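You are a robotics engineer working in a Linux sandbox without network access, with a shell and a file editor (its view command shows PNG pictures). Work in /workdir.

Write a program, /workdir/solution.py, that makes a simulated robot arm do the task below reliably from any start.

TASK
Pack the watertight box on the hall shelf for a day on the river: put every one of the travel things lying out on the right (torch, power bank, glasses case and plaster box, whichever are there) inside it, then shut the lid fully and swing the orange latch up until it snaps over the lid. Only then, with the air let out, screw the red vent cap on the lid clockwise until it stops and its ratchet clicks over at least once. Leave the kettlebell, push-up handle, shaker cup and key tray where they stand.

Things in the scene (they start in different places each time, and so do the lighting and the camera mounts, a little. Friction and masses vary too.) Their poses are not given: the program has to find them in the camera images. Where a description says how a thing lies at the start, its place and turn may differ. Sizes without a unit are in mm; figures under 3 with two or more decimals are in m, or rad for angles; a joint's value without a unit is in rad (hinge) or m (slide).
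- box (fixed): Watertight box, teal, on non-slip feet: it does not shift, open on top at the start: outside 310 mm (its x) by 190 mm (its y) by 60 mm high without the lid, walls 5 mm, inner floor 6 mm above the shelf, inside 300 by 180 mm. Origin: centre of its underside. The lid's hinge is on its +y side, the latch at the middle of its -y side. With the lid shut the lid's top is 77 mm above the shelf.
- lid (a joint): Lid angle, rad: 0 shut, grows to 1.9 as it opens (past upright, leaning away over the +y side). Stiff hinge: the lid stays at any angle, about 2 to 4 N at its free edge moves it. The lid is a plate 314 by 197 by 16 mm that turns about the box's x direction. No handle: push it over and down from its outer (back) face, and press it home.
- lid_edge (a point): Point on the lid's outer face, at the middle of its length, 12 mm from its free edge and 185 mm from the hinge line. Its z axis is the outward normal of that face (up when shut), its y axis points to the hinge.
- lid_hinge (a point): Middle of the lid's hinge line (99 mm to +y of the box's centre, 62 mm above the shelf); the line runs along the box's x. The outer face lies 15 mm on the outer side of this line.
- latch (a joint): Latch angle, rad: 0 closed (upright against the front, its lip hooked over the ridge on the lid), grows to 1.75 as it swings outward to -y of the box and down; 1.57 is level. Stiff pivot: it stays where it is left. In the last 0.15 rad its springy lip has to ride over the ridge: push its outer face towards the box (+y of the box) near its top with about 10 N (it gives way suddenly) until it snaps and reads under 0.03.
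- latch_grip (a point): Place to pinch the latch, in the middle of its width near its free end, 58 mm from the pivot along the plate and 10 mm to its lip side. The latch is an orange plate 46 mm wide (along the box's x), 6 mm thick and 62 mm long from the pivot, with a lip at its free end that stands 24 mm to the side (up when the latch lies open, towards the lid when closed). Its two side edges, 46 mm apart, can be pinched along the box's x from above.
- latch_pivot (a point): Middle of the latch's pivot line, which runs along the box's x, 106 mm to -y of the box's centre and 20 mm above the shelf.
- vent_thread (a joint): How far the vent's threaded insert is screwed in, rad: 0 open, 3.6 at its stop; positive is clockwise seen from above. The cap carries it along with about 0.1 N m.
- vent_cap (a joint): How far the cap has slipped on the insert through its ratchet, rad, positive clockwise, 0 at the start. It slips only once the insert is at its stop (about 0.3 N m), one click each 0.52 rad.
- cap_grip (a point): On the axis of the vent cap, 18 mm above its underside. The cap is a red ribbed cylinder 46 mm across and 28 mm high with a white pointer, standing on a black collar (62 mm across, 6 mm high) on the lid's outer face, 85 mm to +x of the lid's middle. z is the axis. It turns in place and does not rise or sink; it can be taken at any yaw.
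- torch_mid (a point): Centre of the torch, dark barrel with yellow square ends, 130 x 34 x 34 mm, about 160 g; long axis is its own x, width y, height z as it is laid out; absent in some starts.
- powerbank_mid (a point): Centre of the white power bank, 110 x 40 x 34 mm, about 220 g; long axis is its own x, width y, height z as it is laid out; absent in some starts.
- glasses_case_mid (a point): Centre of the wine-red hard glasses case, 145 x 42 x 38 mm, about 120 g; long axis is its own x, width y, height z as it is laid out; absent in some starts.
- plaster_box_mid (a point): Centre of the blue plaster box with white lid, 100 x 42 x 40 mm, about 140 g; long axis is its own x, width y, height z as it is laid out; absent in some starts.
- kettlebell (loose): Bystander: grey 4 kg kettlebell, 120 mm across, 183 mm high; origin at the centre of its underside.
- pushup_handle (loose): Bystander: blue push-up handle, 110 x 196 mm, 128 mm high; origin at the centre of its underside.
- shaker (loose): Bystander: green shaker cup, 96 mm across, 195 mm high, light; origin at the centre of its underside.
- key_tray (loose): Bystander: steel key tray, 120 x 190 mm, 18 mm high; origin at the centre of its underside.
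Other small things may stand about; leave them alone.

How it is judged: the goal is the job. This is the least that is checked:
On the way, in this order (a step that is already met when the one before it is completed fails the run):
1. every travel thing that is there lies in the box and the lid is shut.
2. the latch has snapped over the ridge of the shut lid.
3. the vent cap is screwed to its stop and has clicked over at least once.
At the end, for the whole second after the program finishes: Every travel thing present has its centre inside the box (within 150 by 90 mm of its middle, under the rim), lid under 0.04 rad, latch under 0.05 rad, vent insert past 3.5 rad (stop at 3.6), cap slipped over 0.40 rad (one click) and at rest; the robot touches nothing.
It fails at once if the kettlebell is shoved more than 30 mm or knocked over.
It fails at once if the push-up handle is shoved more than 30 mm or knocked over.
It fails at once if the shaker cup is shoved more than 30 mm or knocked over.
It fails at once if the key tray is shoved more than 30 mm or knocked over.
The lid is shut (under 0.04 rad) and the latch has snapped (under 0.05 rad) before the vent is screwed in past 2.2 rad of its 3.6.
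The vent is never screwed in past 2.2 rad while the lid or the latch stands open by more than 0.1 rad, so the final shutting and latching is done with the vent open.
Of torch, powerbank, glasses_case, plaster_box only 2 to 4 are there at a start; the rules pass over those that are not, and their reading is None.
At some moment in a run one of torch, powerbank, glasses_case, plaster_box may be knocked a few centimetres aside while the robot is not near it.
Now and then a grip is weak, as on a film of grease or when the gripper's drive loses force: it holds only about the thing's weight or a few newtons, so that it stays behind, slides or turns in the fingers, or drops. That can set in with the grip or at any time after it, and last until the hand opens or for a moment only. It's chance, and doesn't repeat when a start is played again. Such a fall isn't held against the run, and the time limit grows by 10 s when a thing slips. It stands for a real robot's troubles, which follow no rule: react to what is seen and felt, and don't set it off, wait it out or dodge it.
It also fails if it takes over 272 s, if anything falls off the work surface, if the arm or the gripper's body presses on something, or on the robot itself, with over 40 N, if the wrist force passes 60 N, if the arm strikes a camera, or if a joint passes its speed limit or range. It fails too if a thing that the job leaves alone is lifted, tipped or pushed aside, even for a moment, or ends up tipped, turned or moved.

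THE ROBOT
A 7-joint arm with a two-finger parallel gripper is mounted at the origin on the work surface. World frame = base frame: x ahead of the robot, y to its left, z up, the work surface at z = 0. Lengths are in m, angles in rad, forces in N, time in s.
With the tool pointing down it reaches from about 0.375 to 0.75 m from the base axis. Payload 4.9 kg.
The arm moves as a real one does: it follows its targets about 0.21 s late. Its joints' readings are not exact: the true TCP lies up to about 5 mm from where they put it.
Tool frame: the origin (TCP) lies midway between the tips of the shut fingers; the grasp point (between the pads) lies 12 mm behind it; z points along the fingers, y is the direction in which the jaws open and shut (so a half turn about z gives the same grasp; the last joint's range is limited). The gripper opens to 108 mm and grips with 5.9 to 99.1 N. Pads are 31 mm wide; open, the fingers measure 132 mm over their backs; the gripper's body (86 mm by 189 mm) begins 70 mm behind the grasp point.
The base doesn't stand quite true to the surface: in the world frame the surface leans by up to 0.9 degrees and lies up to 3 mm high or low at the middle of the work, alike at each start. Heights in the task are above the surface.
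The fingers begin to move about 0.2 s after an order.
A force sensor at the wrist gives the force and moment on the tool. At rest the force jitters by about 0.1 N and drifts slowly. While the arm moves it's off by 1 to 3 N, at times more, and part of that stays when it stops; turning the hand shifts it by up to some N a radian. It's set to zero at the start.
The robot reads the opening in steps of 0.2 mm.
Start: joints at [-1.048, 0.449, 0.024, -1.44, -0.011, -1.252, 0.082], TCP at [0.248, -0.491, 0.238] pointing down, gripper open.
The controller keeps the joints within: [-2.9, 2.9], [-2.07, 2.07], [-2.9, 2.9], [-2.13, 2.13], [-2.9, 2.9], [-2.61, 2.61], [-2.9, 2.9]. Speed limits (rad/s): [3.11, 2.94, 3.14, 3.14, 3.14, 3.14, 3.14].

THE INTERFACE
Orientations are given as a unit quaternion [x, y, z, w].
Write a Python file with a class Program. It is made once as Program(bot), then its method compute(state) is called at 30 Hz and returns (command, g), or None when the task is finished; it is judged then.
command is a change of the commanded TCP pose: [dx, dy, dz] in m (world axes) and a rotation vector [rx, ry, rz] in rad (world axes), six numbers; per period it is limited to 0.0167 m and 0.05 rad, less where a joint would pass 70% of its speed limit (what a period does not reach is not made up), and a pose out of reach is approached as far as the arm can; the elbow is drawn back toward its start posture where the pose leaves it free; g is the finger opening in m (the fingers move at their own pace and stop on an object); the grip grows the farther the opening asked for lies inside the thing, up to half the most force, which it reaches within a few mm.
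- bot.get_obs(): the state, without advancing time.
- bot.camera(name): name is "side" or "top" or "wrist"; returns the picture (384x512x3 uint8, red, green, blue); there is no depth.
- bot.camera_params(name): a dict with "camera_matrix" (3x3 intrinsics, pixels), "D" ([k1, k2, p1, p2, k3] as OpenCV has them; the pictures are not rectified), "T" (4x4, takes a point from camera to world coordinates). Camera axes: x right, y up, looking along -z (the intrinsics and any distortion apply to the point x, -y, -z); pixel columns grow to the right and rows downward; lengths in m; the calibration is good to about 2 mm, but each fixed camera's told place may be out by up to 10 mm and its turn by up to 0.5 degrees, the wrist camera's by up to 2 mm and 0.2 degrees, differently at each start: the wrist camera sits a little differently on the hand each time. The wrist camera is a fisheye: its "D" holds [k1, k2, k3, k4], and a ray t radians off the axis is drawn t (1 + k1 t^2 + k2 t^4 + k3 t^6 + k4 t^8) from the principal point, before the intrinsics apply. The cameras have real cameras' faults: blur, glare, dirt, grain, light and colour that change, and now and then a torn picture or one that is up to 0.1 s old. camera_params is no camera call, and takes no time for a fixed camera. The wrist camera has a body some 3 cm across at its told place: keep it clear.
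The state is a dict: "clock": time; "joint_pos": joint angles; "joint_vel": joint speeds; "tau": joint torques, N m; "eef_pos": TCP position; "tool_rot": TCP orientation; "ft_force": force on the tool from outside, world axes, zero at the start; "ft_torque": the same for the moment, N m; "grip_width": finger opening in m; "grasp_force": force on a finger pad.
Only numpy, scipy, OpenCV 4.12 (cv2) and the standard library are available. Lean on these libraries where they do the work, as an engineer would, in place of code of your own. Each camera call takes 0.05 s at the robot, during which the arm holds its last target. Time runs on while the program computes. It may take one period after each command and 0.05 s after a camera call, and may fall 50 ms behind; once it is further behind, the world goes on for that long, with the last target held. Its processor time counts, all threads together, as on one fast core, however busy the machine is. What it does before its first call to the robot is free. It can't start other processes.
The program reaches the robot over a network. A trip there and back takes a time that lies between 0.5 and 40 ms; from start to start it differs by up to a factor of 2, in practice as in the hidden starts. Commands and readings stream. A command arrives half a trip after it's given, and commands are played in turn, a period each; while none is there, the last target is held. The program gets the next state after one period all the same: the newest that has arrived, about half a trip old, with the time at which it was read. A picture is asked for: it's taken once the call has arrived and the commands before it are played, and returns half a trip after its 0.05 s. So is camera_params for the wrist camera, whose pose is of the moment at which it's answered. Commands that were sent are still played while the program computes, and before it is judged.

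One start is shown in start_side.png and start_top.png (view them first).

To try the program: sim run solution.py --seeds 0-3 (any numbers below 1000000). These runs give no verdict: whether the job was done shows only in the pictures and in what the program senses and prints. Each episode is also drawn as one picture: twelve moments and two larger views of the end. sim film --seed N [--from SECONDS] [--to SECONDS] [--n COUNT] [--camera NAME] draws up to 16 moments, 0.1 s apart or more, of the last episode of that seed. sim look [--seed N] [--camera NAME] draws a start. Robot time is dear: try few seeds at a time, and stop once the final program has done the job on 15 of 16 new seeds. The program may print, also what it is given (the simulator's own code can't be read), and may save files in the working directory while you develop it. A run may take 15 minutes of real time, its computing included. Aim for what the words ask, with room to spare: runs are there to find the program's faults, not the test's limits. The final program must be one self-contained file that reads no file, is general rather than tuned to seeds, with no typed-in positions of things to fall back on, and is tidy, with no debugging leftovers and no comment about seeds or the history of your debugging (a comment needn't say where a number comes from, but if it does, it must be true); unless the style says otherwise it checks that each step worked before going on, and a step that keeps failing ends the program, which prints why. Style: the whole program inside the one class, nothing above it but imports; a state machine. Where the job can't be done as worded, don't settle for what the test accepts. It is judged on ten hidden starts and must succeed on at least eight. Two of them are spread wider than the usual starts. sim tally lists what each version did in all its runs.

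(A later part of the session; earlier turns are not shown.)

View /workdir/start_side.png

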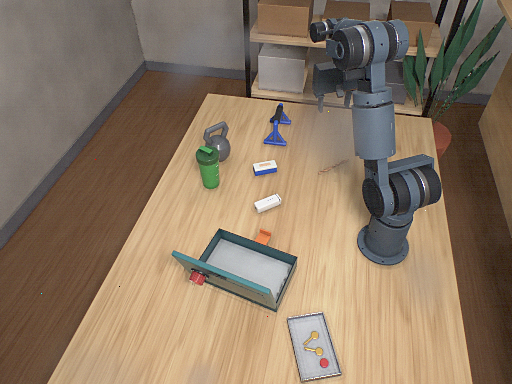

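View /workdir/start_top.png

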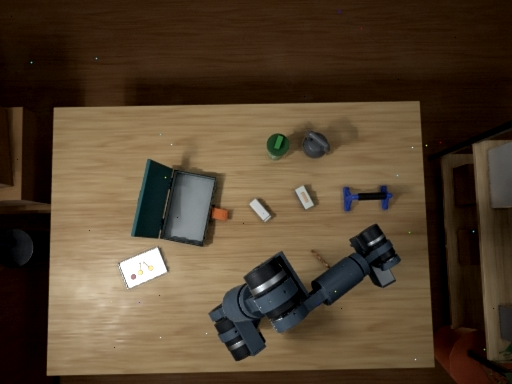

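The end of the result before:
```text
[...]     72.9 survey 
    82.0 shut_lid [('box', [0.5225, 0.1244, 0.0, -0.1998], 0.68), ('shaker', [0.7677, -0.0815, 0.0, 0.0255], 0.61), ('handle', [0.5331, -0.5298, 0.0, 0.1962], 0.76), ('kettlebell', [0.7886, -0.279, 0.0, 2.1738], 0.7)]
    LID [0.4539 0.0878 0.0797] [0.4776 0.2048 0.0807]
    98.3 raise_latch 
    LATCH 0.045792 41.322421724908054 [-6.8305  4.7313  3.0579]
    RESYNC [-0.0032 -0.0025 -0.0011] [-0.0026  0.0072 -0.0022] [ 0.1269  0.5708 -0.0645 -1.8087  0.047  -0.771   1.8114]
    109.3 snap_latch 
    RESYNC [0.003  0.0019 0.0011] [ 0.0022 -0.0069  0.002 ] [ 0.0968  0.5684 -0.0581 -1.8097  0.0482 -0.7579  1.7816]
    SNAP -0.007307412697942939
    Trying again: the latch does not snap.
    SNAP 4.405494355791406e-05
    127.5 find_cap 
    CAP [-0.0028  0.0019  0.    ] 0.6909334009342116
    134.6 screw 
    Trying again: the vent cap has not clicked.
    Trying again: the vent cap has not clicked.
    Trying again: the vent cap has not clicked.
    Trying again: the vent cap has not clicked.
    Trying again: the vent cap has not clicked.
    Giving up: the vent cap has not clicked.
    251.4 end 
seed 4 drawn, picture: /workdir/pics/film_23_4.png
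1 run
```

```bash
cd /workdir; cat > dev/plot.py <<'E'
import sys,pickle,numpy as np,cv2
_,log=pickle.load(open(f'/workdir/data/{sys.argv[1]}.pkl','rb'));a,b=map(float,sys.argv[2:4])
L=[l for l in log if a<=l[0]['clock']<=b];t=np.array([l[0]['clock'] for l in L])
S={'F':[l[0]['ft_force'] for l in L],'M':[l[0]['ft_torque'] for l in L],'grasp':[[l[0]['grasp_force']] for l in L],'width':[[l[0]['grip_width'],l[2]] for l in L],'pos':[l[0]['eef_pos']-L[0][0]['eef_pos'] for l in L],'yaw':[[l[1][3]] for l in L]}
ims=[]
for k,v in S.items():
    v=np.array(v);im=np.full((190,1500,3),255,np.uint8);lo,hi=v.min(),v.max()+1e-9
    for s in np.arange(np.ceil(a),b,max(1,int((b-a)/20))):
        x=int(80+(s-a)/(b-a)*1400);cv2.line(im,(x,0),(x,190),(225,225,225));cv2.putText(im,str(int(s)),(x,186),0,0.4,(0,0,0))
    for y in np.linspace(lo,hi,5):
        r=int(175-(y-lo)/(hi-lo)*165);cv2.line(im,(80,r),(1500,r),(225,225,225));cv2.putText(im,'%.3f'%y,(20,r+4),0,0.4,(0,0,0))
    for c,col in zip(v.T,[(0,0,255),(0,160,0),(255,0,0)]): cv2.polylines(im,[np.c_[80+(t-a)/(b-a)*1400,175-(c-lo)/(hi-lo)*165].astype(np.int32)],False,col)
    cv2.putText(im,k,(90,20),0,0.6,(0,0,0));ims.append(im)
cv2.imwrite('/workdir/'+(sys.argv[4] if len(sys.argv)>4 else 'm.png'),np.vstack(ims))
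E
python3 dev/plot.py r4 134 175; python3 dev/plot.py r4 84 127 m2.png
```

View /workdir/m.png

View /workdir/m2.png

View /workdir/pics/film_23_4.png

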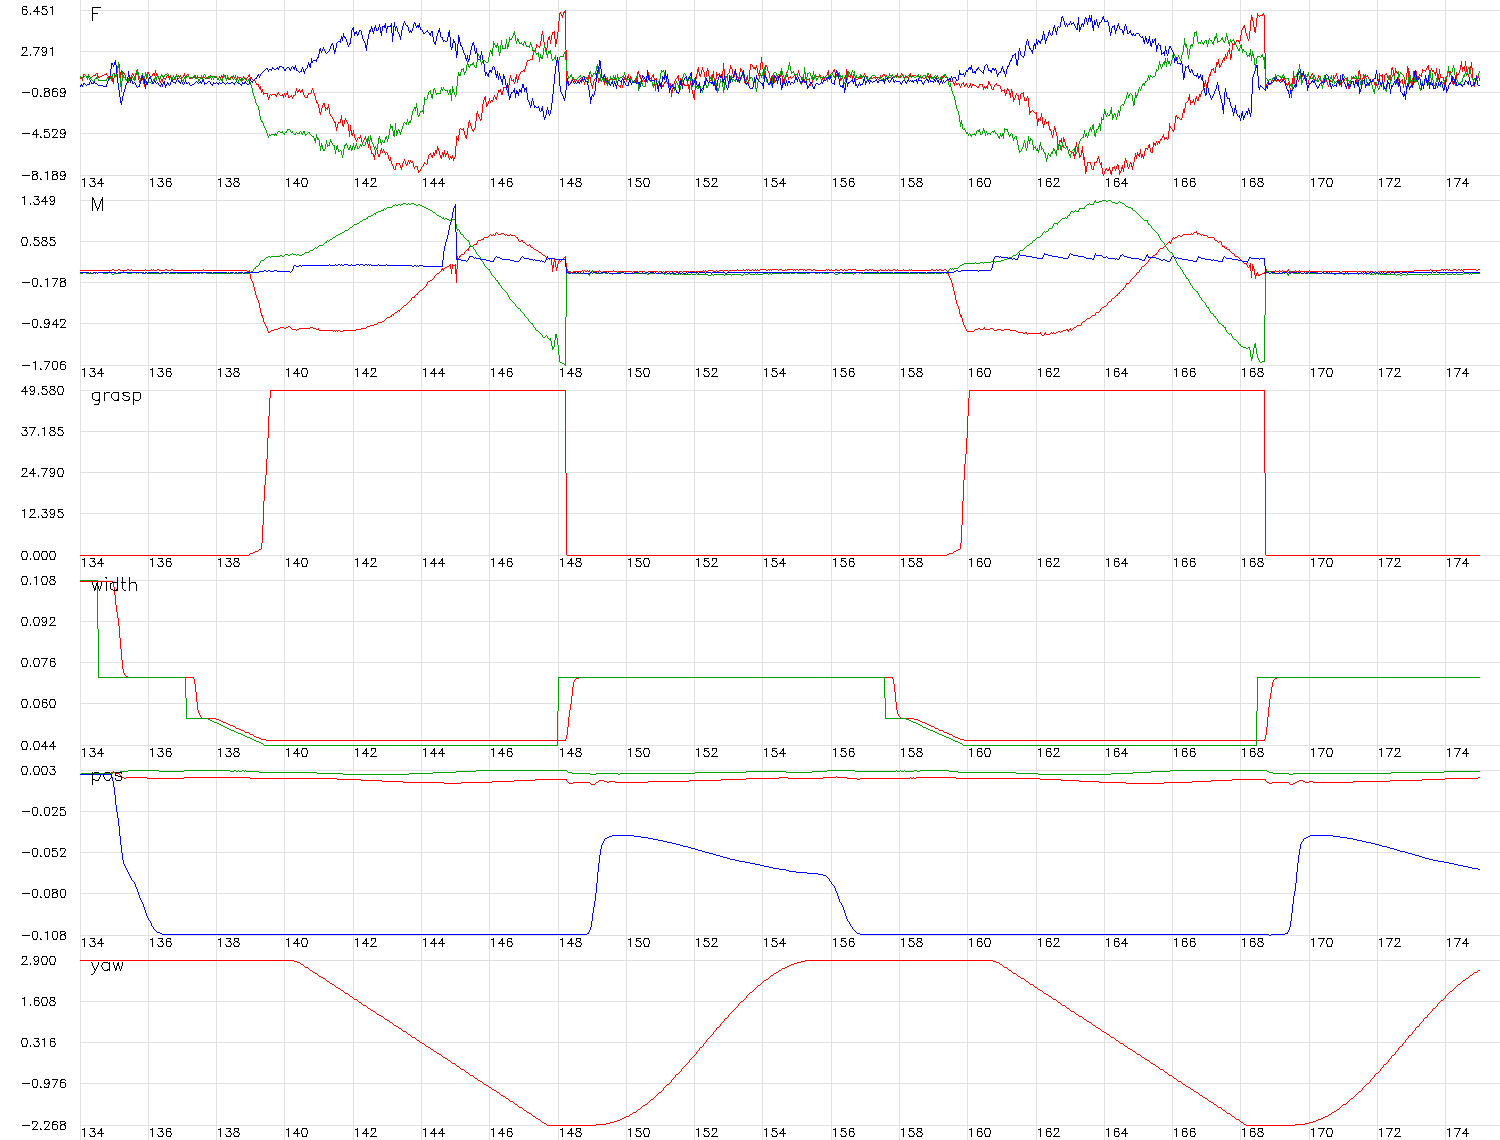

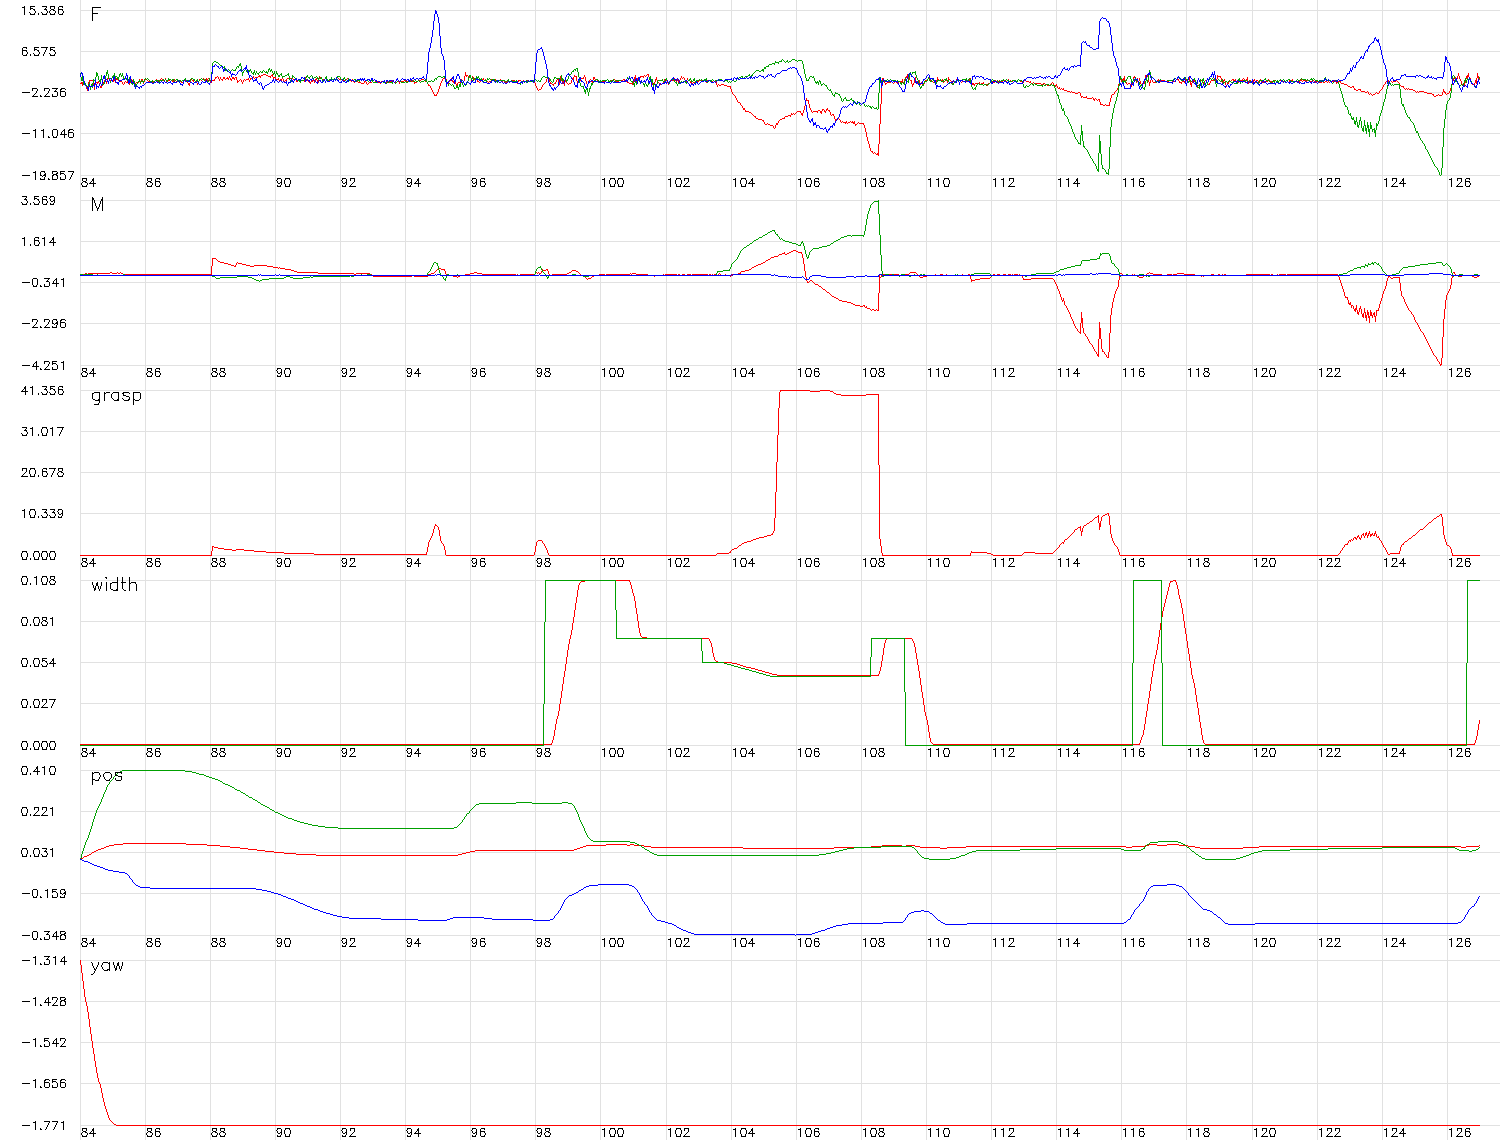

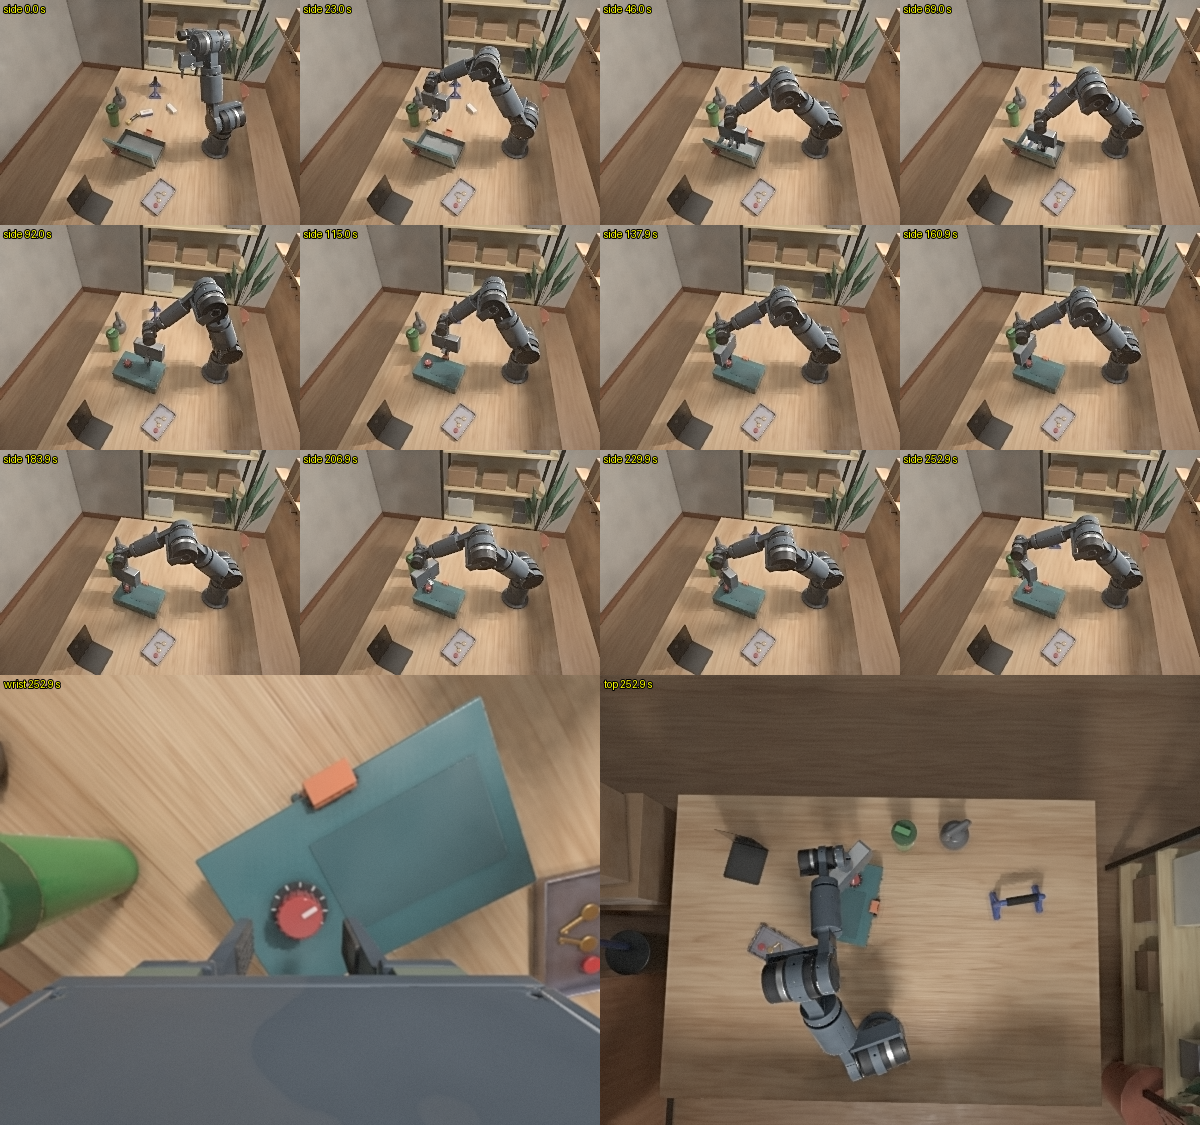

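```bash
cd /workdir; python3 -c "
import pickle,numpy as np,cv2
sh,log=pickle.load(open('data/r4.pkl','rb'))
np.set_printoptions(precision=2,suppress=True,linewidth=200)
print(np.array([l[0]['ft_torque'][2] for l in log if 139.8<l[0]['clock']<148.5]))
print(np.array([l[0]['ft_torque'][2] for l in log if 160<l[0]['clock']<163]))
print([(round(l[0]['clock']),l[0]['joint_pos'][6].round(2)) for l in log if 139.8<l[0]['clock']<148.5][::40])
print([s[4] for s in sh])
a=[s[1][:300,:,::-1] for s in sh if s[4]!='survey'];a+=[a[0]*0]*3
cv2.imwrite('m.png',np.vstack([np.hstack(a[i:i+3]) for i in range(0,len(a)-3,3)]))"
```

View /workdir/m.png

```text
[ 0.03  0.03  0.03  0.02  0.02  0.03  0.02  0.03  0.02  0.02  0.01  0.02  0.05  0.1   0.13  0.13  0.13  0.12  0.13  0.13  0.13  0.13  0.13  0.13  0.13  0.14  0.14  0.14  0.14  0.14  0.13  0.14  0.14
  0.14  0.13  0.14  0.13  0.14  0.13  0.14  0.13  0.14  0.14  0.14  0.14  0.15  0.14  0.14  0.14  0.15  0.15  0.14  0.14  0.15  0.14  0.15  0.13  0.14  0.15  0.15  0.15  0.14  0.14  0.14  0.15  0.14
  0.14  0.14  0.16  0.15  0.15  0.14  0.15  0.15  0.15  0.15  0.15  0.15  0.14  0.15  0.15  0.15  0.14  0.14  0.14  0.14  0.14  0.14  0.15  0.14  0.14  0.13  0.14  0.14  0.14  0.15  0.14  0.14  0.14
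  0.13  0.14  0.13  0.14  0.13  0.14  0.13  0.14  0.13  0.14  0.14  0.13  0.13  0.14  0.14  0.13  0.14  0.13  0.13  0.12  0.14  0.13  0.12  0.13  0.13  0.13  0.13  0.13  0.13  0.12  0.12  0.12  0.12
  0.13  0.12  0.12  0.12  0.12  0.12  0.11  0.13  0.12  0.12  0.12  0.12  0.13  0.33  0.45  0.55  0.65  0.74  0.83  0.93  0.95  1.06  1.17  1.26  0.25  0.25  0.26  0.25  0.25  0.24  0.23  0.24  0.22
  0.22  0.22  0.25  0.31  0.31  0.3   0.29  0.27  0.28  0.27  0.26  0.26  0.26  0.25  0.25  0.25  0.25  0.25  0.23  0.23  0.22  0.21  0.21  0.21  0.2   0.27  0.31  0.28  0.28  0.28  0.27  0.26  0.25
  0.25  0.25  0.24  0.25  0.25  0.24  0.23  0.23  0.23  0.22  0.21  0.21  0.22  0.21  0.23  0.29  0.3   0.28  0.27  0.27  0.26  0.26  0.25  0.26  0.25  0.24  0.23  0.24  0.23  0.22  0.23  0.22  0.22
  0.22  0.22  0.21  0.2   0.25  0.31  0.27  0.27  0.27  0.26  0.26  0.26  0.26  0.25  0.26  0.24  0.25  0.26  0.25  0.26  0.25  0.24 -0.   -0.    0.   -0.   -0.   -0.01 -0.   -0.  ]
[0.04 0.05 0.05 0.04 0.03 0.05 0.05 0.04 0.04 0.03 0.04 0.04 0.04 0.03 0.04 0.04 0.04 0.04 0.04 0.04 0.07 0.13 0.22 0.28 0.3  0.3  0.29 0.29 0.29 0.29 0.29 0.29 0.28 0.29 0.28 0.27 0.27 0.27 0.27
 0.26 0.27 0.25 0.25 0.25 0.31 0.36 0.32 0.32 0.32 0.31 0.32 0.31 0.3  0.31 0.3  0.3  0.29 0.28 0.29 0.28 0.29 0.27 0.27 0.27 0.27 0.26 0.3  0.36 0.34 0.33 0.33 0.32 0.32 0.32 0.31 0.3  0.3  0.31
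 0.3  0.29 0.29 0.29 0.29 0.28 0.27 0.27 0.26 0.26 0.28 0.35]
[(140, np.float64(-2.61)), (141, np.float64(-2.24)), (142, np.float64(-1.4)), (144, np.float64(-0.52)), (145, np.float64(0.38)), (146, np.float64(1.3)), (148, np.float64(2.22))]
['survey', 'survey', 'survey', 'survey', 'measure_box', 'sight', 'place', 'sight', 'place', 'sight', 'place', 'survey', 'survey', 'survey', 'survey', 'raise_latch', 'snap_latch', 'snap_latch', 'find_cap']
```

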